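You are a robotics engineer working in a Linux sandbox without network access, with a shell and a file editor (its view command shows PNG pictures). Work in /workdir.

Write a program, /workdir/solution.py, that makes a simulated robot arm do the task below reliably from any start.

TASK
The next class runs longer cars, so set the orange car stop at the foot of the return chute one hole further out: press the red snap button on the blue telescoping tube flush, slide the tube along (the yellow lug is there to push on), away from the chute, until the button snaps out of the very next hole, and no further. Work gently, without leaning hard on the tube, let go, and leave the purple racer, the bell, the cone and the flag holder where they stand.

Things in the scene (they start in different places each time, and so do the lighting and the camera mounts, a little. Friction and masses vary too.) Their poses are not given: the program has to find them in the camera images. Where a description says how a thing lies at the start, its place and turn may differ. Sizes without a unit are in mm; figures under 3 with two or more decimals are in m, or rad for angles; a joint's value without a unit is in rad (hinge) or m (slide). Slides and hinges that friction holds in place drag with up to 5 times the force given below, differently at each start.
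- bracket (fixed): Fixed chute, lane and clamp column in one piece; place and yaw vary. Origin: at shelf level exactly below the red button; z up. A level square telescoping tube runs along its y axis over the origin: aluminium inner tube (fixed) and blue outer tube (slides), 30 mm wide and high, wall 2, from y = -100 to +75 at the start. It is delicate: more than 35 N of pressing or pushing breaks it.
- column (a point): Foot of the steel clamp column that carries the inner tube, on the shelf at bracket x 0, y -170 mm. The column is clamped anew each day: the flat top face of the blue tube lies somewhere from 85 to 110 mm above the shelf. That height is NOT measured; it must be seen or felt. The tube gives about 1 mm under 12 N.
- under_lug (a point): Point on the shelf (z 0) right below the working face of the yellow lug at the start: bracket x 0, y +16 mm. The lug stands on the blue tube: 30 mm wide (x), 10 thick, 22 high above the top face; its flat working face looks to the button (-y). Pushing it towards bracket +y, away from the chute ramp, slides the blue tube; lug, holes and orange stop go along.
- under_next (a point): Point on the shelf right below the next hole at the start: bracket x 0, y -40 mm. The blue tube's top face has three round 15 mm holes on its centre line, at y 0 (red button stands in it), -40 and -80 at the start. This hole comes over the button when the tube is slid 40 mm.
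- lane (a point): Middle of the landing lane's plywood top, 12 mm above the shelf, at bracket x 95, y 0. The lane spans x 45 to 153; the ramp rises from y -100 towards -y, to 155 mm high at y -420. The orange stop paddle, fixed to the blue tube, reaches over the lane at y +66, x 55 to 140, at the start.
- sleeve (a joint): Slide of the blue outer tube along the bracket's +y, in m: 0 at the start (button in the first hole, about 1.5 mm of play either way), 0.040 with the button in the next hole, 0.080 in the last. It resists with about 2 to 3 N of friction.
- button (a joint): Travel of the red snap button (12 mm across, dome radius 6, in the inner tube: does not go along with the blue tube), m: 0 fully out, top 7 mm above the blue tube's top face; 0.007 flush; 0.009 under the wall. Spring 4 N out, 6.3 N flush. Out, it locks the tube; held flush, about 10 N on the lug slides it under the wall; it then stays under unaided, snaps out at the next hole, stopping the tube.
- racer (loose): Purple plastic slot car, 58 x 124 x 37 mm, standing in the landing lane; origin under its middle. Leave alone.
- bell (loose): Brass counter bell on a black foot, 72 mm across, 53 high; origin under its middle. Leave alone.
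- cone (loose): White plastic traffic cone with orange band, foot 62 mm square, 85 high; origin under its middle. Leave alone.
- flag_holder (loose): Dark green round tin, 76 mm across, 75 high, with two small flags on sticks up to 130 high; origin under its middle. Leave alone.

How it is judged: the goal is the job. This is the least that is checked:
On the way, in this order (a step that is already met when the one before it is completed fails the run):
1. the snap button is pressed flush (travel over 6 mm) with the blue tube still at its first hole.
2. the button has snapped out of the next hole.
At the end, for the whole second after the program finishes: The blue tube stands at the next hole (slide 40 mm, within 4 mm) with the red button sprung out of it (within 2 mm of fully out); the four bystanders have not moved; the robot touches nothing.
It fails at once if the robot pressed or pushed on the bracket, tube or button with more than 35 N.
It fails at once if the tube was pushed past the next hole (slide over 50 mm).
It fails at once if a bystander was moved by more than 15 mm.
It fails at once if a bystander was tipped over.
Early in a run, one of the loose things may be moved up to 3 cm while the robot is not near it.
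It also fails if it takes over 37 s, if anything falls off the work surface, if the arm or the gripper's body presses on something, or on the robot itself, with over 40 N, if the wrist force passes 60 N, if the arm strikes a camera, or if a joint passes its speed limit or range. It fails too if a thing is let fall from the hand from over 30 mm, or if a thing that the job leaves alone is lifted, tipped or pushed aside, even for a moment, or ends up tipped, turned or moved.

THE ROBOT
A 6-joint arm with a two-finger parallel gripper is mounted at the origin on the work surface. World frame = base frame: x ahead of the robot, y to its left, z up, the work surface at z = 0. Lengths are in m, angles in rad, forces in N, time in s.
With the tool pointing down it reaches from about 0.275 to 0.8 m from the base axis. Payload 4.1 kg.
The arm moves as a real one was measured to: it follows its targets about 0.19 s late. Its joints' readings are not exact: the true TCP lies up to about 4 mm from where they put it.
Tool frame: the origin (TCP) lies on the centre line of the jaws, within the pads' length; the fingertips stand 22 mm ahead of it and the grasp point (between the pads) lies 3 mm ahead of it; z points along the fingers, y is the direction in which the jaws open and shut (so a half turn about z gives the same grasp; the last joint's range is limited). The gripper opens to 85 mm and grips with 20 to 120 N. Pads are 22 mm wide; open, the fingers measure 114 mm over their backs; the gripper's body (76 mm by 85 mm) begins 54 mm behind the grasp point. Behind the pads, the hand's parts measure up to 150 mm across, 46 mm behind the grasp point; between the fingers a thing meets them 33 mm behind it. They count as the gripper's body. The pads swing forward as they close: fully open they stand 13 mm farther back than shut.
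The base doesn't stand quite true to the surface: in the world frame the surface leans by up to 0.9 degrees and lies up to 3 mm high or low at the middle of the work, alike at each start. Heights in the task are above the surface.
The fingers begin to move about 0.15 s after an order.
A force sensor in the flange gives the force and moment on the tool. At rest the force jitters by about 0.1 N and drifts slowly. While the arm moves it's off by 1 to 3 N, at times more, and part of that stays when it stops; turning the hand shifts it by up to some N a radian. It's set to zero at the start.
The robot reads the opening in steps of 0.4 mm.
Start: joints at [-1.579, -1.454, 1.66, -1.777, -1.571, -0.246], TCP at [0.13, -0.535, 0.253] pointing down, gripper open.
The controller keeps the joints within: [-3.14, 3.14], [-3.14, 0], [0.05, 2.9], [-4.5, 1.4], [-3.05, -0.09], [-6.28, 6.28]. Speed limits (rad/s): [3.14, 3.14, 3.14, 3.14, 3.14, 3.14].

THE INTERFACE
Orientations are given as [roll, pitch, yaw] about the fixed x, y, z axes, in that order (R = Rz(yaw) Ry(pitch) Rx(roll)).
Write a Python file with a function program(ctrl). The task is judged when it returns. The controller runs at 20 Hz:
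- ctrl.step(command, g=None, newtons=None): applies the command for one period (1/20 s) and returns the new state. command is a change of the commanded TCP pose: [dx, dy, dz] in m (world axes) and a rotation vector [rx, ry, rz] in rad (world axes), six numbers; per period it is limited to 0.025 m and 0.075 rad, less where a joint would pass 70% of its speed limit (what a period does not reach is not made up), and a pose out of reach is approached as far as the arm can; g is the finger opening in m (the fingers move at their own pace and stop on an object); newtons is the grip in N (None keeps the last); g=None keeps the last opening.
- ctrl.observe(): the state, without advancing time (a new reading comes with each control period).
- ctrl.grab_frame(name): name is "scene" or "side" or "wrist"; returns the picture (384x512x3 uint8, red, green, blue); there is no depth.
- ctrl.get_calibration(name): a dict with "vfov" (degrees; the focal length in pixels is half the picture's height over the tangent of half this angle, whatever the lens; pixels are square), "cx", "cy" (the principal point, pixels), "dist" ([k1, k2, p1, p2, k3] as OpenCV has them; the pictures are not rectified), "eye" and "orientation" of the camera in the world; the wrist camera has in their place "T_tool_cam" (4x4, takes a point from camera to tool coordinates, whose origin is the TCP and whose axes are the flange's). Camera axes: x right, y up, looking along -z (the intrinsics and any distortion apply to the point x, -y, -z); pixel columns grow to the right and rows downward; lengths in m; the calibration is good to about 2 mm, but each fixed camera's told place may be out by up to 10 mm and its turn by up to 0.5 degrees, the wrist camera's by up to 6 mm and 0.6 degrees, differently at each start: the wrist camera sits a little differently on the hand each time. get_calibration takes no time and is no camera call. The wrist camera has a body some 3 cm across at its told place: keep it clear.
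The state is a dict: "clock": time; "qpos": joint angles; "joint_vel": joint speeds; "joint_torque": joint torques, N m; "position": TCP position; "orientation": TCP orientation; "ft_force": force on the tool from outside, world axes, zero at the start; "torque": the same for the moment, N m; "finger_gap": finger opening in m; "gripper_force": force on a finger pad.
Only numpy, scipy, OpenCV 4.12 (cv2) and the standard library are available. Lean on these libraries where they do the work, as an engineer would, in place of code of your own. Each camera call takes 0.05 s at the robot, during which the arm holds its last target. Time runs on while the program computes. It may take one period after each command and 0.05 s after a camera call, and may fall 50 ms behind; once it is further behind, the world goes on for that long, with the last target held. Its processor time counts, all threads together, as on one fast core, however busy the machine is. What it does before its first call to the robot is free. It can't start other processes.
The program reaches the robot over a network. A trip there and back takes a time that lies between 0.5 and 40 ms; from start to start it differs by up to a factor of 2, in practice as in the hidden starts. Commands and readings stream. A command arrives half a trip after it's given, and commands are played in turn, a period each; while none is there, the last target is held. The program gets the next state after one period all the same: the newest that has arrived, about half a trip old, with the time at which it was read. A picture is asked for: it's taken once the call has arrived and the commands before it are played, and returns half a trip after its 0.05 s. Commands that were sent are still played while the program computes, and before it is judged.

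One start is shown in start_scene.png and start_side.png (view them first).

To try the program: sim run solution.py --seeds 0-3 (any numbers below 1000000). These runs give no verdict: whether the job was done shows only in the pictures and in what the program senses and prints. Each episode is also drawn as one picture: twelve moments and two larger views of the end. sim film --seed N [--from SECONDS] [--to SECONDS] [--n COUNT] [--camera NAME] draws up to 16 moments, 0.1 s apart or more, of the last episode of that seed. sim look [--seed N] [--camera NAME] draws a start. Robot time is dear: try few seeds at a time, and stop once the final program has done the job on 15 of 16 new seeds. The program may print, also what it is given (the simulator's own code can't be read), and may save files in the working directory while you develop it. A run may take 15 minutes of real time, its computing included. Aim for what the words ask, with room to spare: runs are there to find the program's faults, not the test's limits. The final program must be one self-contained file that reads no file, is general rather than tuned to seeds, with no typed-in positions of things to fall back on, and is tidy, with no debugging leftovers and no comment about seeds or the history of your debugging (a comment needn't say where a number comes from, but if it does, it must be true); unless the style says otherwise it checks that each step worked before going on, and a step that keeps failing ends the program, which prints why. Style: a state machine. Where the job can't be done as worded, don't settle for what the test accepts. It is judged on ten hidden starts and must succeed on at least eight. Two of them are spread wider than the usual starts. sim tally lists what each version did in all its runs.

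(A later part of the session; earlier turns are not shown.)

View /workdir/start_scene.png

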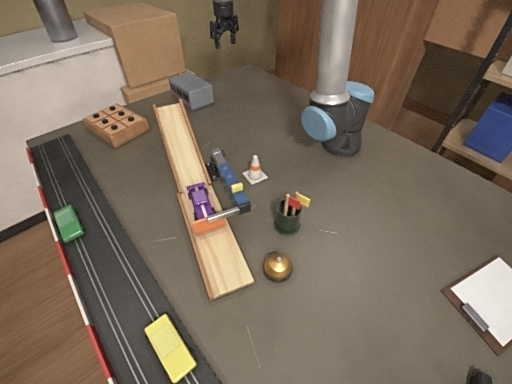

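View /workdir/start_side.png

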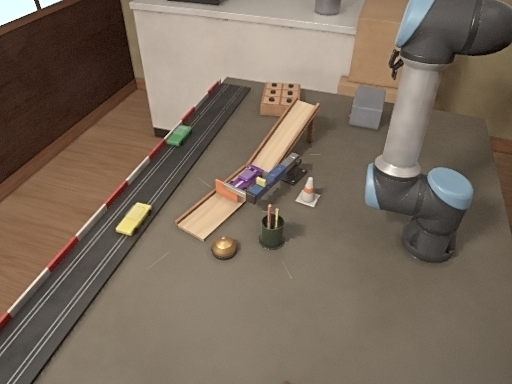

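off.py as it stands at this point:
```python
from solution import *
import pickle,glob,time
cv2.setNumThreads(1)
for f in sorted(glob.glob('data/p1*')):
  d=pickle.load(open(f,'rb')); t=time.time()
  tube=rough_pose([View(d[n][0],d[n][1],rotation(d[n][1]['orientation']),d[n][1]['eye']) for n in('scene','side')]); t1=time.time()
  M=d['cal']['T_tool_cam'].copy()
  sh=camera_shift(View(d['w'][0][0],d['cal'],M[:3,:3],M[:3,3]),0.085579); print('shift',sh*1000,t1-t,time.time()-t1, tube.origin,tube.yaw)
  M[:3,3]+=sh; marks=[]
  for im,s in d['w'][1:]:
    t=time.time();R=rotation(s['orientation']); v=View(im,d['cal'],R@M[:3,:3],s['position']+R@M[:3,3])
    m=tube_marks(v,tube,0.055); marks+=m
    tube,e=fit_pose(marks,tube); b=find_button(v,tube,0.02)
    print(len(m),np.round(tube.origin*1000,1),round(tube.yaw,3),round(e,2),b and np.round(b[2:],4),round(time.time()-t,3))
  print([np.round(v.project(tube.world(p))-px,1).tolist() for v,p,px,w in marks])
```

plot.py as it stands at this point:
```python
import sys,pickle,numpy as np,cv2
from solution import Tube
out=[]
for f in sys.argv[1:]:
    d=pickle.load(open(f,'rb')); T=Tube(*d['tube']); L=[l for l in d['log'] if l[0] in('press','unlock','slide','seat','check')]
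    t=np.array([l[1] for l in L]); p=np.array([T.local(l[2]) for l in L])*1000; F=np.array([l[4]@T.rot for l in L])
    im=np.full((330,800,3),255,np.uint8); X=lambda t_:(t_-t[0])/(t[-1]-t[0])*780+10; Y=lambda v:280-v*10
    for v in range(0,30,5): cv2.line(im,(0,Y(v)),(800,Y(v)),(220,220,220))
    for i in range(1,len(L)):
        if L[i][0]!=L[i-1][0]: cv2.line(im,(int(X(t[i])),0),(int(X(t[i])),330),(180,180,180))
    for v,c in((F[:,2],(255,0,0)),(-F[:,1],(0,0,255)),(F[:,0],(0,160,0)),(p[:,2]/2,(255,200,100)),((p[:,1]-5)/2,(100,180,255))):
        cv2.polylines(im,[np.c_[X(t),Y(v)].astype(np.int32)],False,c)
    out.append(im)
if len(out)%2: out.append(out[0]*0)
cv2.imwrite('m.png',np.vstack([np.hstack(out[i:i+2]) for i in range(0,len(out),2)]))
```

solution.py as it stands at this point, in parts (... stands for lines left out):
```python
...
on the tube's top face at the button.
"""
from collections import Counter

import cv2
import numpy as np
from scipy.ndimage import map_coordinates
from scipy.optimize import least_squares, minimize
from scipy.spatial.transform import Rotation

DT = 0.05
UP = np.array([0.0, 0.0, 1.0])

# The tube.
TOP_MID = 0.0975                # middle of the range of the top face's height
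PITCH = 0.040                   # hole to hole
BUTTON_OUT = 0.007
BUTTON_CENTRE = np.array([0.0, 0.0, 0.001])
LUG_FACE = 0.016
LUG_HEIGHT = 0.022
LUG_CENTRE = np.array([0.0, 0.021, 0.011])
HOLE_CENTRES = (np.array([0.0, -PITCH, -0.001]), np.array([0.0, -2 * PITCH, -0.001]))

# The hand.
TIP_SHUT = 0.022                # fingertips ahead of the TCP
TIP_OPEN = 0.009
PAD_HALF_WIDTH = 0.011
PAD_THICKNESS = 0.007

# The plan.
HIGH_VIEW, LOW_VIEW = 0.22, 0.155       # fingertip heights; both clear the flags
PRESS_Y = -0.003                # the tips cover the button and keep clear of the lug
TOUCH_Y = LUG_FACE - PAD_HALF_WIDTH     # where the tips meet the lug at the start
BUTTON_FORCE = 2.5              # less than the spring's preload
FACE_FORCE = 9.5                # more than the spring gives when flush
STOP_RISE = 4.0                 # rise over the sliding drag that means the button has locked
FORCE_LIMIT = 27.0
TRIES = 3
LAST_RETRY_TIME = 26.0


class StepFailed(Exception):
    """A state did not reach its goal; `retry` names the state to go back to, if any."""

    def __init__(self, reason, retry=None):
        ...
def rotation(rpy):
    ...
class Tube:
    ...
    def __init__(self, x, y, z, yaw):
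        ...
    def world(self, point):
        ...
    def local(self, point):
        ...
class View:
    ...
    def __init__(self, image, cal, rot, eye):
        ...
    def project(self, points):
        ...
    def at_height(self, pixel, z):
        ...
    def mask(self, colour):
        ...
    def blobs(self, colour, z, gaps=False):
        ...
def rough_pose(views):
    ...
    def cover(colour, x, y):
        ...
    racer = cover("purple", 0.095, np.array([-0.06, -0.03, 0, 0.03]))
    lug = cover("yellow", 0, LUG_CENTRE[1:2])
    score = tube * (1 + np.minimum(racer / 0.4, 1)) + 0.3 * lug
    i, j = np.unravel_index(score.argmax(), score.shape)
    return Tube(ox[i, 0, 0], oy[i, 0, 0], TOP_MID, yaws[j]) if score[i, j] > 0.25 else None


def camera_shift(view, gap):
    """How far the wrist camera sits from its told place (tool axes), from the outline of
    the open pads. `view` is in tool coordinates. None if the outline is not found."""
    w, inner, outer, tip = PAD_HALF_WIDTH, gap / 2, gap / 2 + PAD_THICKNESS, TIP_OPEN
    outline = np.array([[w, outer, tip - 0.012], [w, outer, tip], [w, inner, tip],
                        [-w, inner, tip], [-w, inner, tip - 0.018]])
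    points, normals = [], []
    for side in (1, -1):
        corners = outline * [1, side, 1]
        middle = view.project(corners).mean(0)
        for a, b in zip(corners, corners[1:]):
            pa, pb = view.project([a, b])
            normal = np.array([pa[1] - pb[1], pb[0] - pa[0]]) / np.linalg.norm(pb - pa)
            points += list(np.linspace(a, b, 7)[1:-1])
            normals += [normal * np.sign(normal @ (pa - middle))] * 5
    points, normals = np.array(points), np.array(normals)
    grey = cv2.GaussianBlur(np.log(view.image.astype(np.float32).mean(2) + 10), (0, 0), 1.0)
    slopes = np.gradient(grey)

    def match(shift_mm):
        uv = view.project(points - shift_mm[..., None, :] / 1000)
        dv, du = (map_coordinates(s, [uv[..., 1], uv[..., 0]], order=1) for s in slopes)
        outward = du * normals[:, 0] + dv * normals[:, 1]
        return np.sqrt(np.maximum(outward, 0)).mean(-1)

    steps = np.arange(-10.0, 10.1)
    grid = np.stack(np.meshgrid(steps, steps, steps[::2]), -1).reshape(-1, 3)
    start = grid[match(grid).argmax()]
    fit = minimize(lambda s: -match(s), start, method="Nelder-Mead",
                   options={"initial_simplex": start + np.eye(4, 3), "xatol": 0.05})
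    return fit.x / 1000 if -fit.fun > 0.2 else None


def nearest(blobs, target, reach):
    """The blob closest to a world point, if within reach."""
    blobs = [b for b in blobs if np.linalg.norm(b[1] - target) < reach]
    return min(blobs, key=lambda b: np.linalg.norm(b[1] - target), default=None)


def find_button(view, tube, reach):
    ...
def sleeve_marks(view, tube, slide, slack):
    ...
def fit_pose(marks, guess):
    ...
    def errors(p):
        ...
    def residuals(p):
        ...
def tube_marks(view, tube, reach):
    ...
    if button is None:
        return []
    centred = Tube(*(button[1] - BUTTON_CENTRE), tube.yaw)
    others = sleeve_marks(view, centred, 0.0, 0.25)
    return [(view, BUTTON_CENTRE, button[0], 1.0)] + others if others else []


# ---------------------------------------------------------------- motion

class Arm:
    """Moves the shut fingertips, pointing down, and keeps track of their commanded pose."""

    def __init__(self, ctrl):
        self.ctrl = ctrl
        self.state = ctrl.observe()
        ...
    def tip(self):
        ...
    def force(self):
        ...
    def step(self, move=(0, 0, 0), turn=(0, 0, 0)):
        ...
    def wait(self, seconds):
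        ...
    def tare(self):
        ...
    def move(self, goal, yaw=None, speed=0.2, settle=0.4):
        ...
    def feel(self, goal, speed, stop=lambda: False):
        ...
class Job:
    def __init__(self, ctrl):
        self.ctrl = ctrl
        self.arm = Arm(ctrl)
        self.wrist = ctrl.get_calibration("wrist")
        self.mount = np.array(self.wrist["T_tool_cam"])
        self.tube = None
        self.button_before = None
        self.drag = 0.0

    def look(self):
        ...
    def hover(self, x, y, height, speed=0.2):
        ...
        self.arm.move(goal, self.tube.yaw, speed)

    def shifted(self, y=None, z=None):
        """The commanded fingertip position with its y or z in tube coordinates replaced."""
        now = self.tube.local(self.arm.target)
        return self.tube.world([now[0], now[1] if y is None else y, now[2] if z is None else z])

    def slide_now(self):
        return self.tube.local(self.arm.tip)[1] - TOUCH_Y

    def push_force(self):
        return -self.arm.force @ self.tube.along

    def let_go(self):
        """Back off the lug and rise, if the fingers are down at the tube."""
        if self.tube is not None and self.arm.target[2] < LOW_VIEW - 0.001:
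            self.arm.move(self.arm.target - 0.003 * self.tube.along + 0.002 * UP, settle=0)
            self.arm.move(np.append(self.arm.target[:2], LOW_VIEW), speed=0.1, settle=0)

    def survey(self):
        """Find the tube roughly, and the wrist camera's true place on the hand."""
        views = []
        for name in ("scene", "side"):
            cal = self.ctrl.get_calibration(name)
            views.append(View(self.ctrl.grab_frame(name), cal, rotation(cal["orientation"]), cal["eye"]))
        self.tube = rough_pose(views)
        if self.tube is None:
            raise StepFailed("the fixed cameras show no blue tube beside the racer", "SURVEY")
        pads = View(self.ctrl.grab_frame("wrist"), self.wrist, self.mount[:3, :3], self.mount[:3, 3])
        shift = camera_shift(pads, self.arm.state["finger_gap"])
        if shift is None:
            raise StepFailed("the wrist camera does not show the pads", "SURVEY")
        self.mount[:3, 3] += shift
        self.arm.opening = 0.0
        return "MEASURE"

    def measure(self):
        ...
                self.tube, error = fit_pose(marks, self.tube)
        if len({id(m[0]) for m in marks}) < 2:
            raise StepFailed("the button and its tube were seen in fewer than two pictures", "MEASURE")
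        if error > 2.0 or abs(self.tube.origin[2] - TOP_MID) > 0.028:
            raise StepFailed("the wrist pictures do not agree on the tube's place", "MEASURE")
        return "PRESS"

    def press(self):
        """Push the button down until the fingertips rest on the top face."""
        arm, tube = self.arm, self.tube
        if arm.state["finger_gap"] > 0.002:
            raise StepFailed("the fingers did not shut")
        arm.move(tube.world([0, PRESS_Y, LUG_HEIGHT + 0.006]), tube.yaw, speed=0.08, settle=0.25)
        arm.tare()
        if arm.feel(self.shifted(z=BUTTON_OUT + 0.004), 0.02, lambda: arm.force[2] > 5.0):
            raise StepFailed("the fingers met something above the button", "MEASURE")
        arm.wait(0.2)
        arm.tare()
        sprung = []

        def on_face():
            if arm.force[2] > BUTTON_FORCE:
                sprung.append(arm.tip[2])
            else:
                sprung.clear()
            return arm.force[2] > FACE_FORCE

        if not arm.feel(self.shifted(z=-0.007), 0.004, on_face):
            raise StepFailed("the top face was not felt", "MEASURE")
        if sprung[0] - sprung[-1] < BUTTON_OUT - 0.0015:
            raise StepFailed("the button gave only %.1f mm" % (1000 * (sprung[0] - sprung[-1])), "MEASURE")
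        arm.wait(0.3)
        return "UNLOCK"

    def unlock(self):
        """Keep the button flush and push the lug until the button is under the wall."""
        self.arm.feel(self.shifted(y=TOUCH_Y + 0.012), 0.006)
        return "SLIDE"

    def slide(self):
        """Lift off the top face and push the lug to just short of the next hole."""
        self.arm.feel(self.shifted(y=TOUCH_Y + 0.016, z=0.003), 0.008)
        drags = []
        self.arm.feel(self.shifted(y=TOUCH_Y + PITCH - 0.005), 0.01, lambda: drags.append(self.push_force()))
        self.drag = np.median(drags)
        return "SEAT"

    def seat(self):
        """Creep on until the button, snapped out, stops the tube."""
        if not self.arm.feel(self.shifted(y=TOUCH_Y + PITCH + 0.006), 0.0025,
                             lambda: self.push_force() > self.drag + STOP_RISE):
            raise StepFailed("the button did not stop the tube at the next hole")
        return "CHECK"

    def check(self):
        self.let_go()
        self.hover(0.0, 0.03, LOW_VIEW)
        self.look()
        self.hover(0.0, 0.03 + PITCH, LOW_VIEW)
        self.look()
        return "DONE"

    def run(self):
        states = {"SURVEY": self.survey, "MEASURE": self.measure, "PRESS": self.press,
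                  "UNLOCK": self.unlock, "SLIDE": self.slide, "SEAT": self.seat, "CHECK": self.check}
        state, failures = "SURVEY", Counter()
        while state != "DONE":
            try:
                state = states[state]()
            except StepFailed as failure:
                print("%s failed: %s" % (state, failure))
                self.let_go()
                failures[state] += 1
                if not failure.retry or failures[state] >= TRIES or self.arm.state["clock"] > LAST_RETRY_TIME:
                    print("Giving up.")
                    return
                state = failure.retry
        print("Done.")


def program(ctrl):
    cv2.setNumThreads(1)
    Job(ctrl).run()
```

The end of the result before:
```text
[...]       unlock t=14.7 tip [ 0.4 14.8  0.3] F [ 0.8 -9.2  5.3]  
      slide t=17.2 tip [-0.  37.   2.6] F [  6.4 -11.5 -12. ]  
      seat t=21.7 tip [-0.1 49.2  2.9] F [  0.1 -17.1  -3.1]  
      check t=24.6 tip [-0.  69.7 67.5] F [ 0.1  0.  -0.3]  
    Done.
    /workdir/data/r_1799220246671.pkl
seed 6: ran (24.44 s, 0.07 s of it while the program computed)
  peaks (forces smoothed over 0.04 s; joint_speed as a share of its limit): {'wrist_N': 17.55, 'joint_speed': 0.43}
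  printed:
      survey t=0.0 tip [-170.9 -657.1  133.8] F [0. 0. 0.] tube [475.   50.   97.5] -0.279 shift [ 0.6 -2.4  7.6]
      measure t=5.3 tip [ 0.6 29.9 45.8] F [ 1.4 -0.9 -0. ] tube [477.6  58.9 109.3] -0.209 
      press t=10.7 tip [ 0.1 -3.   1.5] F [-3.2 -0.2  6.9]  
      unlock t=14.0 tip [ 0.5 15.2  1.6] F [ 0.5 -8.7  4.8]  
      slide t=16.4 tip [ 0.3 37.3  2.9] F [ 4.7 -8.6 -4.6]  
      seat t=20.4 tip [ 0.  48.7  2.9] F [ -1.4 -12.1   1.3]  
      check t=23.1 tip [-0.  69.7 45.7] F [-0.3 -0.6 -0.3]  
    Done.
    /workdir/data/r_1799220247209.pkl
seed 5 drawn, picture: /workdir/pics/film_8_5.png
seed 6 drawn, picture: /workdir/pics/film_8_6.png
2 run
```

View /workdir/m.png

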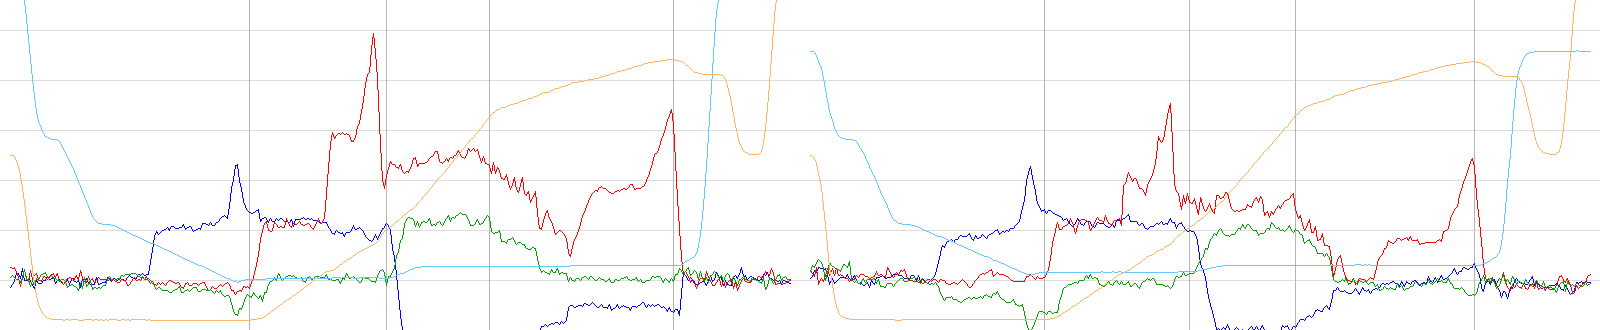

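```bash
cd /workdir; python3 -c "
import pickle,glob,cv2,numpy as np
im=[]
for f in sorted(glob.glob('data/r_*')):
  d=pickle.load(open(f,'rb')); im.append(np.hstack([d['frames'][i][1] for i in (4,6,7)])[...,::-1])
cv2.imwrite('m2.png',np.vstack(im))
"
```

View /workdir/m2.png

View /workdir/pics/film_8_5.png

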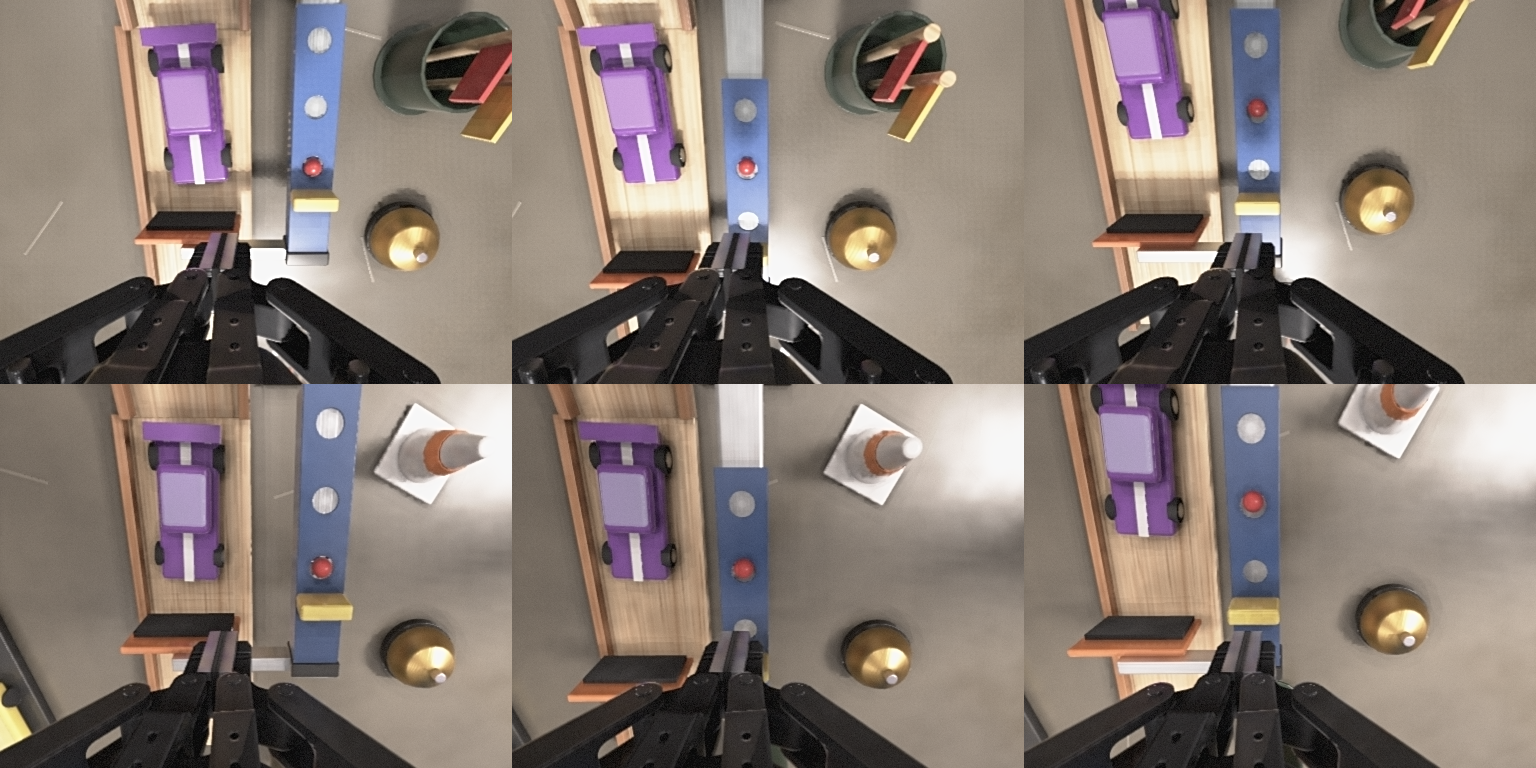

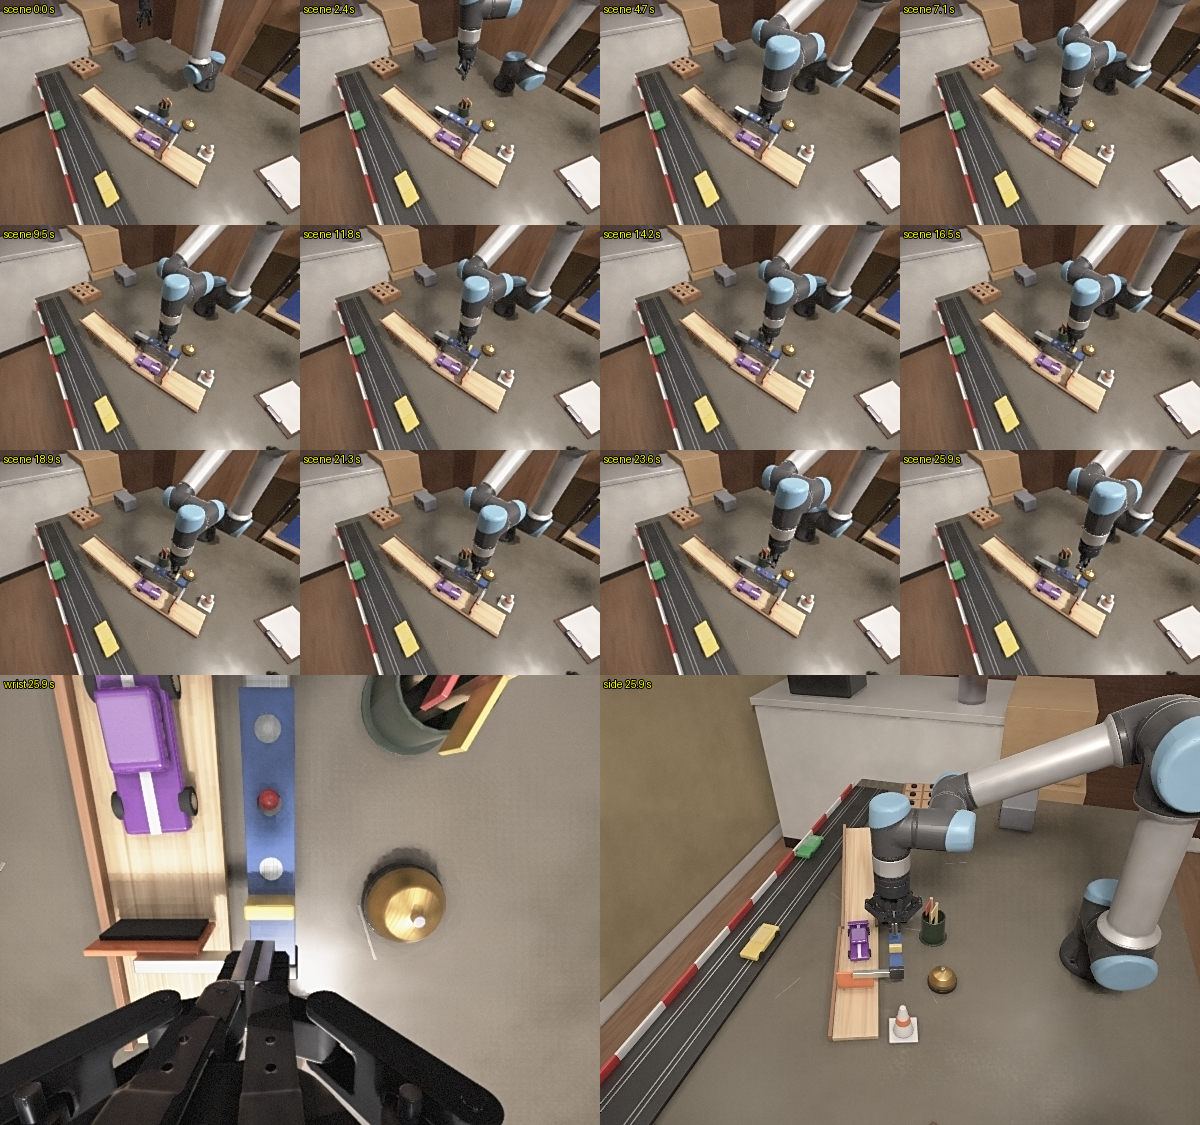

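```bash
cd /workdir; python3 - <<'E'
s=open('solution.py').read()
def between(a,b,new):
    global s
    i=s.index(a); j=s.index(b,i); s=s[:i]+new+s[j:]
def rep(a,b):
    global s
    assert s.count(a)==1,a
    s=s.replace(a,b)
rep("import least_squares, minimize","import least_squares")
rep("HOLE_CENTRES = (np.array([0.0, -PITCH, -0.001]), np.array([0.0, -2 * PITCH, -0.001]))",
    "HOLE_CENTRES = [np.array([0.0, -i * PITCH, -0.001]) for i in range(3)]")
between("def camera_shift","def nearest",'''def camera_shift(view, gap):
    """How far the wrist camera sits from its told place (tool axes), from the outline of
    the open pads. `view` is in tool coordinates. None if the outline is not found."""
    w, inner, outer, tip = PAD_HALF_WIDTH, gap / 2, gap / 2 + PAD_THICKNESS, TIP_OPEN
    outline = np.array([[w, outer, tip - 0.012], [w, outer, tip], [w, inner, tip],
                        [-w, inner, tip], [-w, inner, tip - 0.018]])
    pads = np.array([outline, outline * [1, -1, 1]])
    grey = cv2.GaussianBlur(np.log(view.image.astype(np.float32).mean(2) + 10), (0, 0), 1.0)
    slopes = np.gradient(grey)

    def match(corners, reach, step):
        """Where a dark pad with these corner pixels fits best: its middle and the score."""
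        middle = corners.mean(0)
        normals = np.diff(corners, axis=0)[:, ::-1] * [1, -1]
        normals /= np.linalg.norm(normals, axis=1, keepdims=True)
        normals *= np.sign(np.sum(normals * (corners[1:] - middle), 1, keepdims=True))
        steps = np.arange(-reach, reach + step / 2, step)
        offsets = np.stack(np.meshgrid(steps, steps), -1).reshape(-1, 2)
        uv = np.linspace(corners[:-1], corners[1:], 9)[1:-1] + offsets[:, None, None]
        dv, du = (map_coordinates(s, [uv[..., 1], uv[..., 0]], order=1) for s in slopes)
        score = np.sqrt(np.maximum(du * normals[:, 0] + dv * normals[:, 1], 0)).mean((1, 2))
        return middle + offsets[score.argmax()], score.max()

    shift = np.zeros(3)
    for reach, step in ((28, 1.0), (3, 0.25)):
        middles, scores = zip(*(match(c, reach, step) for c in view.project(pads - shift)))
        fit = least_squares(lambda s: (view.project(pads - s).mean(1) - middles).ravel(), shift)
        shift = fit.x
    found = min(scores) > 0.15 and np.abs(fit.fun).max() < 2.5 and np.abs(shift).max() < 0.015
    return shift if found else None


''')
rep("""# ---------------------------------------------------------------- motion
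""",'''def slide_seen(views, tube):
    """The slide near the next hole, from the lug and holes; None unless two of them show."""
    marks = [m for view in views for m in sleeve_marks(view, tube, PITCH, 0.0)]
    if len({tuple(m[1]) for m in marks}) < 2:
        return None
    slides = [tube.local(view.at_height(pixel, tube.world(point)[2])[0])[1] - point[1]
              for view, point, pixel, _ in marks]
    return np.average(slides, weights=[m[3] ** 2 for m in marks])


def button_sunk(views, tube):
    """How far the button stands below fully out; None unless every view shows it whole."""
    blobs = [find_button(view, tube, 0.003) for view in views]
    if not all(blobs):
        return None
    fit = least_squares(lambda p: np.ravel([v.project(p) - b[0] for v, b in zip(views, blobs)]),
                        tube.origin)
    return BUTTON_CENTRE[2] - tube.local(fit.x)[2]


# ---------------------------------------------------------------- motion
''')
rep("""FACE_FORCE = 9.5                # more than the spring gives when flush
STOP_RISE = 4.0                 # rise over the sliding drag that means the button has locked
FORCE_LIMIT = 27.0
""","""FACE_FORCE = 10.0               # more than the spring gives when flush
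HOLD_FORCE = 7.5                # just keeps the tips on the top face
UNDER_WALL = 0.012              # push after which the button stays under the wall
PUSH_HEIGHT = 0.003             # fingertips above the top face while they push the lug on
STOP_RISE = 3.0                 # rise over the sliding drag that means the button has locked
FORCE_LIMIT = 31.0              # for the slow moves; the tube breaks at 35
SLIDE_FORCE_LIMIT = 24.0        # for the faster ones
""")
between("    def feel(","# -------",'''    def feel(self, goal, speed, stop=lambda: False, limit=FORCE_LIMIT, retry=None):
        """Straight guarded move. True if `stop` ended it; the lagging arm is then held where
        it was at that moment. A force over `limit` fails the state."""
        path = goal - self.target
        count = max(int(np.linalg.norm(path) / (speed * DT)), 1)
        for _ in range(count):
            self.step(path / count)
            overload = np.linalg.norm(self.force) > limit
            if overload or stop():
                way = path / np.linalg.norm(path)
                self.step(way * min((self.tip - self.target) @ way, 0))
                if overload:
                    raise StepFailed("the tube resists with over %.0f N" % limit, retry)
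                return True
        return False


''')
rep("        self.button_before = None\n","")
between("    def slide_now","    def push_force","")
between("    def let_go","    def survey",'''    def let_go(self):
        """Back off the lug and rise, if the fingers are down at the tube."""
        if self.tube is not None and self.arm.target[2] < LOW_VIEW - 0.001:
            self.arm.move(self.arm.target - 0.004 * self.tube.along + 0.002 * UP, settle=0)
            self.arm.move(np.append(self.arm.target[:2], LOW_VIEW), speed=0.1, settle=0)

    def lower(self, y, z):
        """Bring the fingertips down from above the lug's height to (0, y, z) on the tube."""
        arm = self.arm
        arm.move(self.tube.world([0, y, LUG_HEIGHT + 0.006]), self.tube.yaw, speed=0.08, settle=0.25)
        arm.tare()
        if arm.feel(self.shifted(z=z), 0.018, lambda: arm.force[2] > 5.0):
            raise StepFailed("the fingers met something on the way down", "MEASURE")
        arm.wait(0.15)
        arm.tare()

''')
between("    def press(","    def run(",'''    def press(self):
        """Push the button down until the fingertips rest on the top face."""
        arm = self.arm
        if arm.state["finger_gap"] > 0.002:
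            raise StepFailed("the fingers did not shut")
        self.lower(PRESS_Y, BUTTON_OUT + 0.005)
        sprung = []

        def on_face():
            if arm.force[2] > BUTTON_FORCE:
                sprung.append(arm.tip[2])
            else:
                sprung.clear()
            return arm.force[2] > FACE_FORCE

        if not arm.feel(self.shifted(z=-0.007), 0.0045, on_face, retry="MEASURE"):
            raise StepFailed("the top face was not felt", "MEASURE")
        travel = sprung[0] - sprung[-1]
        if travel < BUTTON_OUT - 0.001:
            raise StepFailed("the button gave only %.1f mm" % (1000 * travel), "MEASURE")
        arm.wait(0.2)
        for _ in range(10):
            arm.step(UP * 3e-5 * np.clip(arm.force[2] - HOLD_FORCE, -3, 3))
        return "UNLOCK"

    def unlock(self):
        """Keep the button flush and push the lug until the button is under the wall; then
        take the load off the lug and lift the tips off the top face."""
        arm = self.arm
        arm.feel(self.shifted(y=TOUCH_Y), 0.008, limit=SLIDE_FORCE_LIMIT, retry="MEASURE")
        arm.feel(self.shifted(y=TOUCH_Y + UNDER_WALL), 0.004, retry="PRESS")
        arm.wait(0.15)
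        face = self.tube.local(arm.tip)[2]
        arm.move(self.shifted(y=TOUCH_Y + UNDER_WALL - 0.004, z=face + 0.0007), settle=0)
        arm.move(self.shifted(z=face + PUSH_HEIGHT), settle=0.15)
        if arm.wait(0.1)[2] > BUTTON_FORCE + 1.0 or find_button(self.look(), self.tube, 0.003):
            raise StepFailed("the button did not stay under the wall", "PRESS")
        return "SLIDE"

    def slide(self):
        """Push the lug to just short of the next hole, noting the tube's drag."""
        self.arm.tare()
        drags = []
        self.arm.feel(self.shifted(y=TOUCH_Y + PITCH - 0.003), 0.01,
                      lambda: drags.append(self.push_force()), SLIDE_FORCE_LIMIT)
        self.drag = np.median(drags)
        return "SEAT"

    def seat(self):
        """Creep on until the button, snapped out, stops the tube."""
        def stopped():
            slide = self.tube.local(self.arm.tip)[1] - TOUCH_Y
            rise = STOP_RISE if slide > PITCH - 0.001 else 2 * STOP_RISE
            return self.push_force() > self.drag + rise

        if not self.arm.feel(self.shifted(y=TOUCH_Y + PITCH + 0.008), 0.003, stopped):
            print("SEAT: no stop was felt at the next hole")
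        return "CHECK"

    def check(self):
        """Let go, and see that the button stands out of the next hole."""
        self.let_go()
        views = []
        for x in (0.0, 0.055):
            self.hover(x, 0.03 + PITCH, LOW_VIEW, 0.12)
            views.append(self.look())
        slide, sunk = slide_seen(views, self.tube), button_sunk(views, self.tube)
        if slide is None:
            raise StepFailed("the tube is not seen at the next hole", "CHECK")
        if sunk is None or sunk > 0.002 or abs(slide - PITCH) > 0.003:
            raise StepFailed("the button is not seen sprung out; the slide is %.1f mm" % (1000 * slide),
                             "RETURN" if slide < PITCH else "CHECK")
        print("The tube has slid %.1f mm; the button is %.1f mm from fully out."
              % (1000 * slide, 1000 * abs(sunk)))
        return "DONE"

    def return_to_lug(self):
        """Go back down behind the lug of a tube that has stopped short."""
        self.lower(TOUCH_Y + PITCH - 0.009, 0.006)
        self.drag += STOP_RISE
        return "SEAT"

''')
rep('''"SEAT": self.seat, "CHECK": self.check}''','''"SEAT": self.seat,
                  "CHECK": self.check, "RETURN": self.return_to_lug}''')
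rep('''        print("Done.")\n''','')
open('solution.py','w').write(s)
E
python3 off.py | grep shift; mkdir -p old; mv data/r_* old; cat solution.py devtail.py > dev.py; sim run dev.py --seeds 2-5; python3 plot.py data/r_*
```

View /workdir/m.png

```text
shift [ 0.2927192  -2.42029143  7.90107099] 0.1455097198486328 0.07870078086853027 [0.475  0.05   0.0975] -0.2792526803190927
shift [-3.94500836 -2.0087548   0.38432913] 0.08584237098693848 0.0700221061706543 [0.48   0.135  0.0975] 0.3490658503988659
shift [0.7941481  1.03629168 4.37099438] 0.07633399963378906 0.06686258316040039 [0.55   0.055  0.0975] 0.2792526803190927
shift [1.52083423 1.51289291 4.07111148] 0.06320786476135254 0.06696033477783203 [0.475  0.03   0.0975] 0.0
seed 2: ran (1.9 s, 0.1 s of it while the program computed)
  peaks (forces smoothed over 0.04 s; joint_speed as a share of its limit): {'wrist_N': 0.02, 'joint_speed': 0.0}
  printed:
    SURVEY failed: the wrist camera does not show the pads
    SURVEY failed: the wrist camera does not show the pads
    SURVEY failed: the wrist camera does not show the pads
    Giving up.
    /workdir/data/r_1799220378356.pkl
seed 3: ran (27.25 s, 0.07 s of it while the program computed)
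  peaks (forces smoothed over 0.04 s; joint_speed as a share of its limit): {'wrist_N': 18.82, 'joint_speed': 0.38}
  printed:
      survey t=0.0 tip [-297.7 -551.6  133.8] F [0. 0. 0.] tube [465.   -5.   97.5] -0.070 shift [-2.9 -4.6 13.7]
      measure t=5.2 tip [ 0.7 30.  75.3] F [ 0.7 -1.  -1.2] tube [469.5 -12.9  79.7] -0.078 
    PRESS failed: the button gave only 0.6 mm
      measure t=13.0 tip [ 0.7 30.  75.2] F [ 1.7  0.2 -4.7] tube [469.4 -12.9  79.9] -0.077 
    PRESS failed: the button gave only 0.8 mm
      measure t=21.0 tip [ 0.6 30.  75.1] F [ 1.9 -0.  -5.1] tube [469.4 -13.   79.9] -0.078 
    PRESS failed: the button gave only 0.8 mm
    Giving up.
    /workdir/data/r_1799220424564.pkl
seed 4: ran (26.43 s, 0.05 s of it while the program computed)
  peaks (forces smoothed over 0.04 s; joint_speed as a share of its limit): {'wrist_N': 16.65, 'joint_speed': 0.39}
  printed:
      survey t=0.0 tip [-290.5 -639.3  133.8] F [0. 0. 0.] tube [585.    0.   97.5] -0.279 shift [-0.5 -0.7 -1.1]
      measure t=5.4 tip [ 0.5 29.8 54.5] F [-0.6  2.   0.3] tube [594.5  -2.2 100.6] -0.242 
      press t=11.1 tip [ 0.1 -3.   1.9] F [-3.  -0.4  7.1]  
      unlock t=16.4 tip [ 0.  13.   4.9] F [-0.6 -0.7  0.5]  
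      slide t=19.5 tip [ 0.2 39.4  5.1] F [ 2.6 -4.5  0.3]  
      seat t=22.3 tip [ 0.1 48.6  4.9] F [ -1.5 -11.4   2.3]  
    The tube has slid 42.1 mm; the button is 0.7 mm from fully out.
      check t=25.1 tip [54.7 70.  54.4] F [0.5 0.3 0.3]  
    /workdir/data/r_1799220426503.pkl
seed 5: ran (27.13 s, 0.06 s of it while the program computed)
  peaks (forces smoothed over 0.04 s; joint_speed as a share of its limit): {'wrist_N': 23.57, 'joint_speed': 0.38}
  printed:
      survey t=0.0 tip [-558.3 -509.3  133.8] F [0. 0. 0.] tube [480.  135.   97.5] 0.349 shift [-3.9 -2.   0.4]
      measure t=5.5 tip [ 0.6 30.  67.8] F [ 0.6 -1.  -0.9] tube [478.5 126.5  87.2] 0.336 
      press t=11.6 tip [ 0.1 -3.   0.3] F [-1.7  0.5  6.9]  
      unlock t=16.8 tip [-0.  13.   3.4] F [ 0.4 -0.2  0.1]  
      slide t=19.9 tip [ 0.  39.   3.6] F [  0.  -10.8  -1. ]  
      seat t=22.9 tip [ 0.  48.9  3.6] F [ -0.  -15.5  -1.6]  
    The tube has slid 42.2 mm; the button is 0.8 mm from fully out.
      check t=25.8 tip [54.6 70.  67.7] F [-0.1  0.2  0.3]  
    /workdir/data/r_1799220425376.pkl
seed 3 drawn, picture: /workdir/pics/film_12_3.png
seed 4 drawn, picture: /workdir/pics/film_12_4.png
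seed 5 drawn, picture: /workdir/pics/film_12_5.png
4 run
Traceback (most recent call last):
  File "/workdir/plot.py", line 11, in <module>
    for v,c in((F[:,2],(255,0,0)),(-F[:,1],(0,0,255)),(F[:,0],(0,160,0)),(p[:,2]/2,(255,200,100)),((p[:,1]-5)/2,(100,180,255))):
                ~^^^^^
IndexError: too many indices for array: array is 1-dimensional, but 2 were indexed
```

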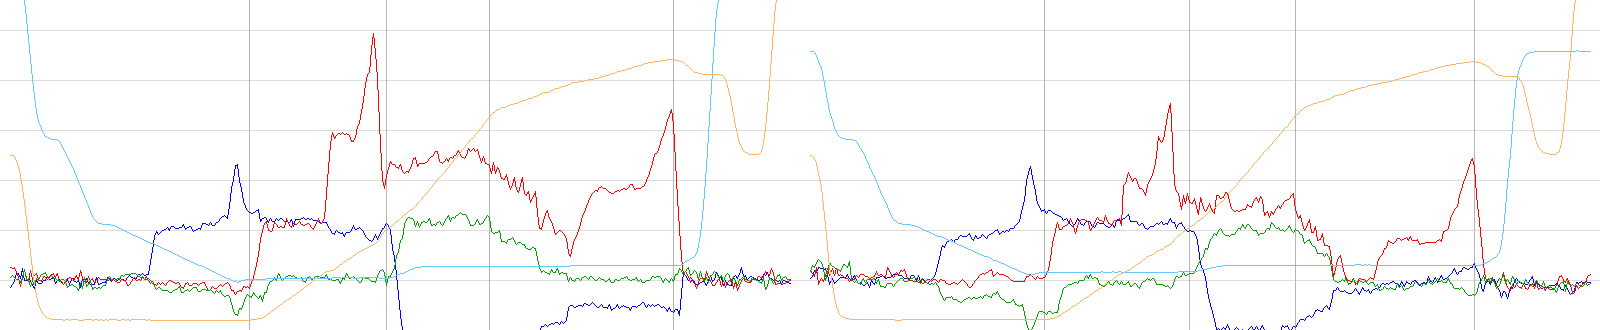

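```bash
cd /workdir; cat > pads.py <<'E'
from solution import *
import solution,pickle,glob,time,sys
L=[]
for f in sorted(glob.glob('data/p0*')):
  d=pickle.load(open(f,'rb')); L.append((d['wrist'][0],d['wrist'][1]))
for f in sorted(glob.glob('data/p1*')):
  d=pickle.load(open(f,'rb')); L.append((d['w'][0][0],d['cal']))
for f in sorted(glob.glob('data/r_*')):
  d=pickle.load(open(f,'rb')); L.append(d['frames'][2][1:3])
pickle.dump(L,open('data/pads.pkl','wb'))
rows=[]
for o,cal in L[6:]:
  T=cal['T_tool_cam']; cam=View(o,cal,T[:3,:3],T[:3,3]); sh=camera_shift(cam,.085579); print(sh)
  if sh is not None: cam.eye=cam.eye+sh
  z=cv2.resize(o[215:345,60:400,::-1],None,fx=2.5,fy=2.5,interpolation=cv2.INTER_CUBIC)
  for sd in(1,-1):
    uv=cam.project(np.array([[.011,.0498,-.003],[.011,.0498,.009],[.011,.0428,.009],[-.011,.0428,.009],[-.011,.0428,-.009]])*[1,sd,1])
    for q in uv: cv2.circle(z,tuple(np.rint((q-[60,215]+.5)*2.5).astype(int).tolist()),2,(0,0,255),-1)
  rows.append(z)
cv2.imwrite('m.png',np.vstack([np.hstack(rows[:2]),np.hstack(rows[2:4])]))
E
python3 pads.py
```

View /workdir/m.png

```text
None
[-0.0028852  -0.00463398  0.01372278]
[-0.00394501 -0.00200875  0.00038433]
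[-0.00054651 -0.00074905 -0.00114984]
```

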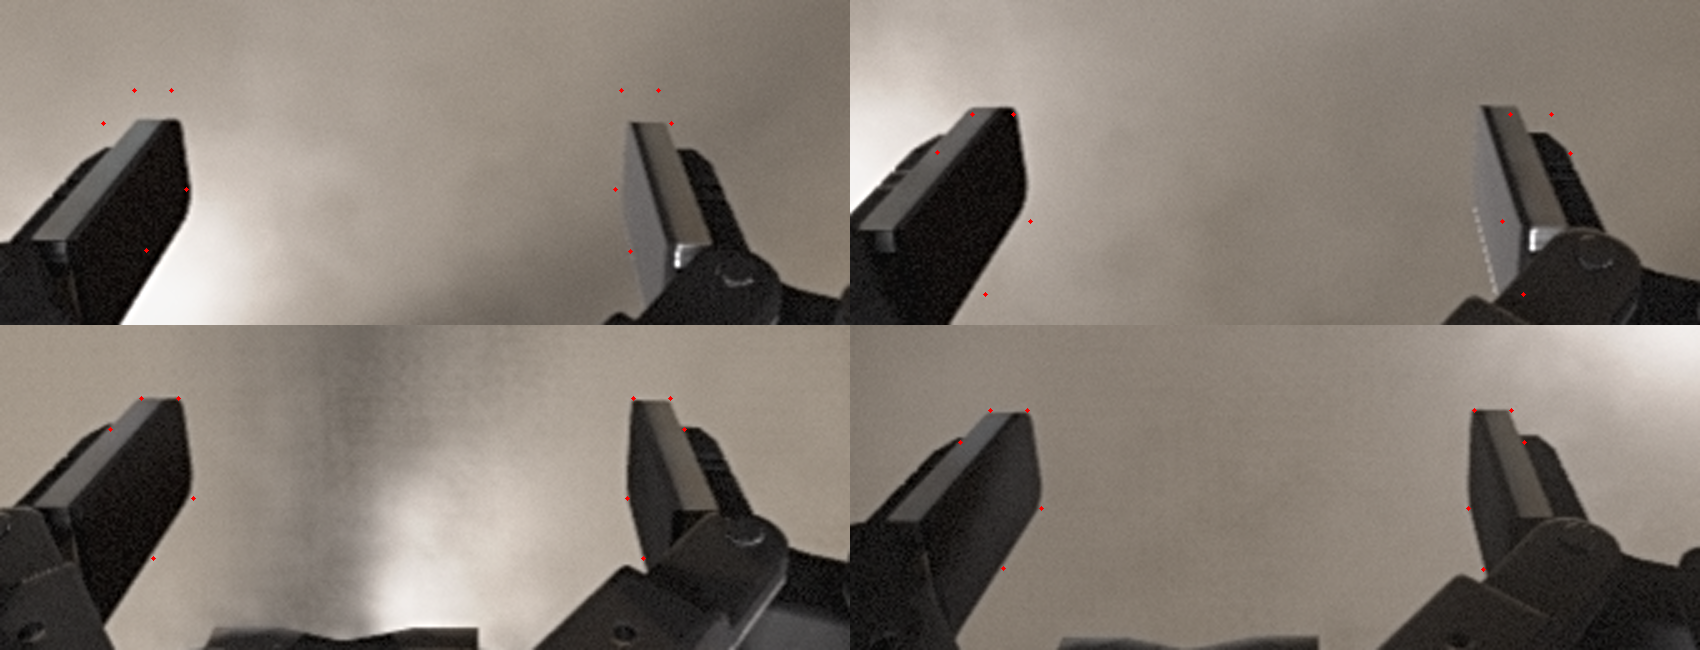

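```bash
cd /workdir; mkdir -p wr; for s in $(seq 100 135); do p=$(sim look --seed $s --camera wrist | sed 's/picture: //'); mv $p wr/$s.png; done
python3 - <<'E'
s=open('solution.py').read()
def between(a,b,new):
    global s
    i=s.index(a); j=s.index(b,i); s=s[:i]+new+s[j:]
def rep(a,b):
    global s
    assert s.count(a)==1,a
    s=s.replace(a,b)
rep("[w, outer, tip - 0.012]","[w, outer, tip - 0.009]")
rep('''    slopes = np.gradient(grey)
''','''    slope_v, slope_u = np.gradient(grey)
    clutter = np.hypot(slope_u, slope_v)

    def sample(picture, uv):
        return map_coordinates(picture, [uv[..., 1], uv[..., 0]], order=1)

    def edge(slope):
        """Saturates early: a pad that mirrors the light is almost as bright as the shelf."""
        return slope / (slope + 0.025)
''')
rep('''Where a dark pad with these corner pixels fits best: its middle and the score."""''',
'''Where this outline lies on edges with plain shelf outside: its middle and the score."""''')
between("        dv, du = (map","        return middle",'''        across = sample(slope_u, uv) * normals[:, 0] + sample(slope_v, uv) * normals[:, 1]
        score = (edge(np.abs(across)) - edge(sample(clutter, uv + 5 * normals))).mean((1, 2))
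''')
rep("min(scores) > 0.15","min(scores) > 0.2")
open('solution.py','w').write(s)
E
cat > pads2.py <<'E'
import pickle,glob,time,sys
src=open('solution.py').read().replace("    found = min(scores)","    print(np.round(scores,2),np.round(np.abs(fit.fun).max(),2),np.round(shift*1000,1))\n    found = min(scores)")
exec(src)
L=pickle.load(open('data/pads.pkl','rb')); cal=L[0][1]
L+=[(cv2.imread(f)[...,::-1].copy(),cal) for f in sorted(glob.glob('wr/*.png'))]
rows=[];S=[]
for o,cal in L:
  T=cal['T_tool_cam']; cam=View(o,cal,T[:3,:3],T[:3,3]); sh=camera_shift(cam,.085579)
  if sh is not None: cam.eye=cam.eye+sh; S.append(sh)
  r=[]
  for sd in(-1,1):
    uv=cam.project(np.array([[.011,.0498,0],[.011,.0498,.009],[.011,.0428,.009],[-.011,.0428,.009],[-.011,.0428,-.009]])*[1,sd,1]); u,v=np.rint(uv[2]).astype(int)
    z=cv2.resize(o[v-10:v+70,u-25:u+25,::-1],None,fx=2,fy=2,interpolation=cv2.INTER_CUBIC)
    for q in uv: cv2.circle(z,tuple(np.rint((q-[u-25,v-10]+.5)*2).astype(int).tolist()),1,(0,0,255),-1)
    r.append(z)
  rows.append(np.hstack(r))
print(np.mean(S,0),np.std(S,0),len(S),len(L))
while len(rows)%8: rows.append(rows[0]*0)
cv2.imwrite('m.png',np.vstack([np.hstack(rows[i:i+8]) for i in range(0,len(rows),8)]))
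E
python3 pads2.py
```

View /workdir/m.png

```text
[0.67 0.74] 0.13 [3.  3.6 3.5]
[0.75 0.7 ] 0.88 [ 3.5 -2.5  5.3]
[0.72 0.74] 0.38 [ 0.8 -2.1  6.7]
[0.78 0.75] 0.5 [-3.8 -1.9 -0.1]
[0.69 0.74] 0.25 [0.8 1.  4.2]
[0.73 0.56] 0.75 [2.1 1.7 3.4]
[0.5  0.71] 1.13 [ 4.6 -1.6  2.9]
[0.55 0.71] 0.12 [ 0.1 -0.5  5.4]
[0.76 0.76] 0.5 [-3.7 -1.8 -0.3]
[0.75 0.75] 0.0 [-0.3 -0.7 -1.5]
[0.7  0.68] 1.0 [4.  0.  3.4]
[0.74 0.58] 0.38 [ 3.2 -0.8  4.3]
[0.4  0.72] 0.13 [-1.4  0.3 -2.4]
[0.64 0.65] 0.88 [ 2.8 -3.1  2.6]
[0.75 0.55] 0.75 [3.7 1.  3.7]
[0.69 0.73] 0.88 [-0.6 -5.8  3.9]
[0.66 0.68] 0.37 [-0.3 -1.3  5.1]
[0.75 0.74] 0.0 [ 1.1 -1.9  0.4]
[0.73 0.74] 0.5 [4.7 0.2 0. ]
[0.78 0.51] 0.88 [-0.9 -5.7  2.5]
[0.45 0.72] 0.12 [ 3.8 -0.5  5.8]
[0.69 0.53] 0.25 [ 2.5 -1.6  3.1]
[0.7  0.76] 0.38 [-0.5 -4.   4.3]
[0.74 0.71] 0.88 [-4.5 -0.9  2.1]
[0.64 0.71] 0.13 [ 2.1 -0.7  0.3]
[0.72 0.73] 0.38 [-1.8 -0.3 -3.1]
[0.79 0.67] 0.87 [-4.7  2.7  1.3]
[0.57 0.69] 0.13 [-1.2 -0.4 -3.4]
[0.76 0.69] 1.13 [-0.4  1.5  1. ]
[0.77 0.62] 0.87 [ 6.3 -1.6  5.3]
[0.77 0.56] 0.75 [-0.2  2.6  0.7]
[0.72 0.74] 0.13 [-3.1 -4.2  5.1]
[0.68 0.78] 0.63 [ 2.1 -1.5 -0.1]
[0.52 0.77] 0.5 [ 0.9 -0.1  5.7]
[0.65 0.56] 0.88 [ 4.9 -0.8  0.3]
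[0.77 0.73] 0.12 [-0.3 -2.7  3.5]
[0.76 0.74] 0.0 [2.  1.8 1.6]
[0.76 0.7 ] 0.13 [2.4 1.3 0.6]
[0.79 0.53] 1.13 [-4.  -3.8  2.6]
[0.73 0.58] 0.12 [2.9 2.2 0.6]
[0.72 0.73] 0.5 [ 3.5 -5.6  2.1]
[0.75 0.6 ] 0.38 [-1.6  1.8  0.8]
[0.6  0.74] 0.25 [-0.3 -2.8  4.9]
[0.74 0.74] 0.62 [-3.8 -0.5  4.7]
[0.41 0.68] 1.0 [-2.5  3.6 -0. ]
[0.79 0.72] 0.38 [ 2.1  1.4 -2.3]
[ 0.00065686 -0.00076137  0.00219209] [0.00278719 0.00229486 0.00253558] 46 46
```

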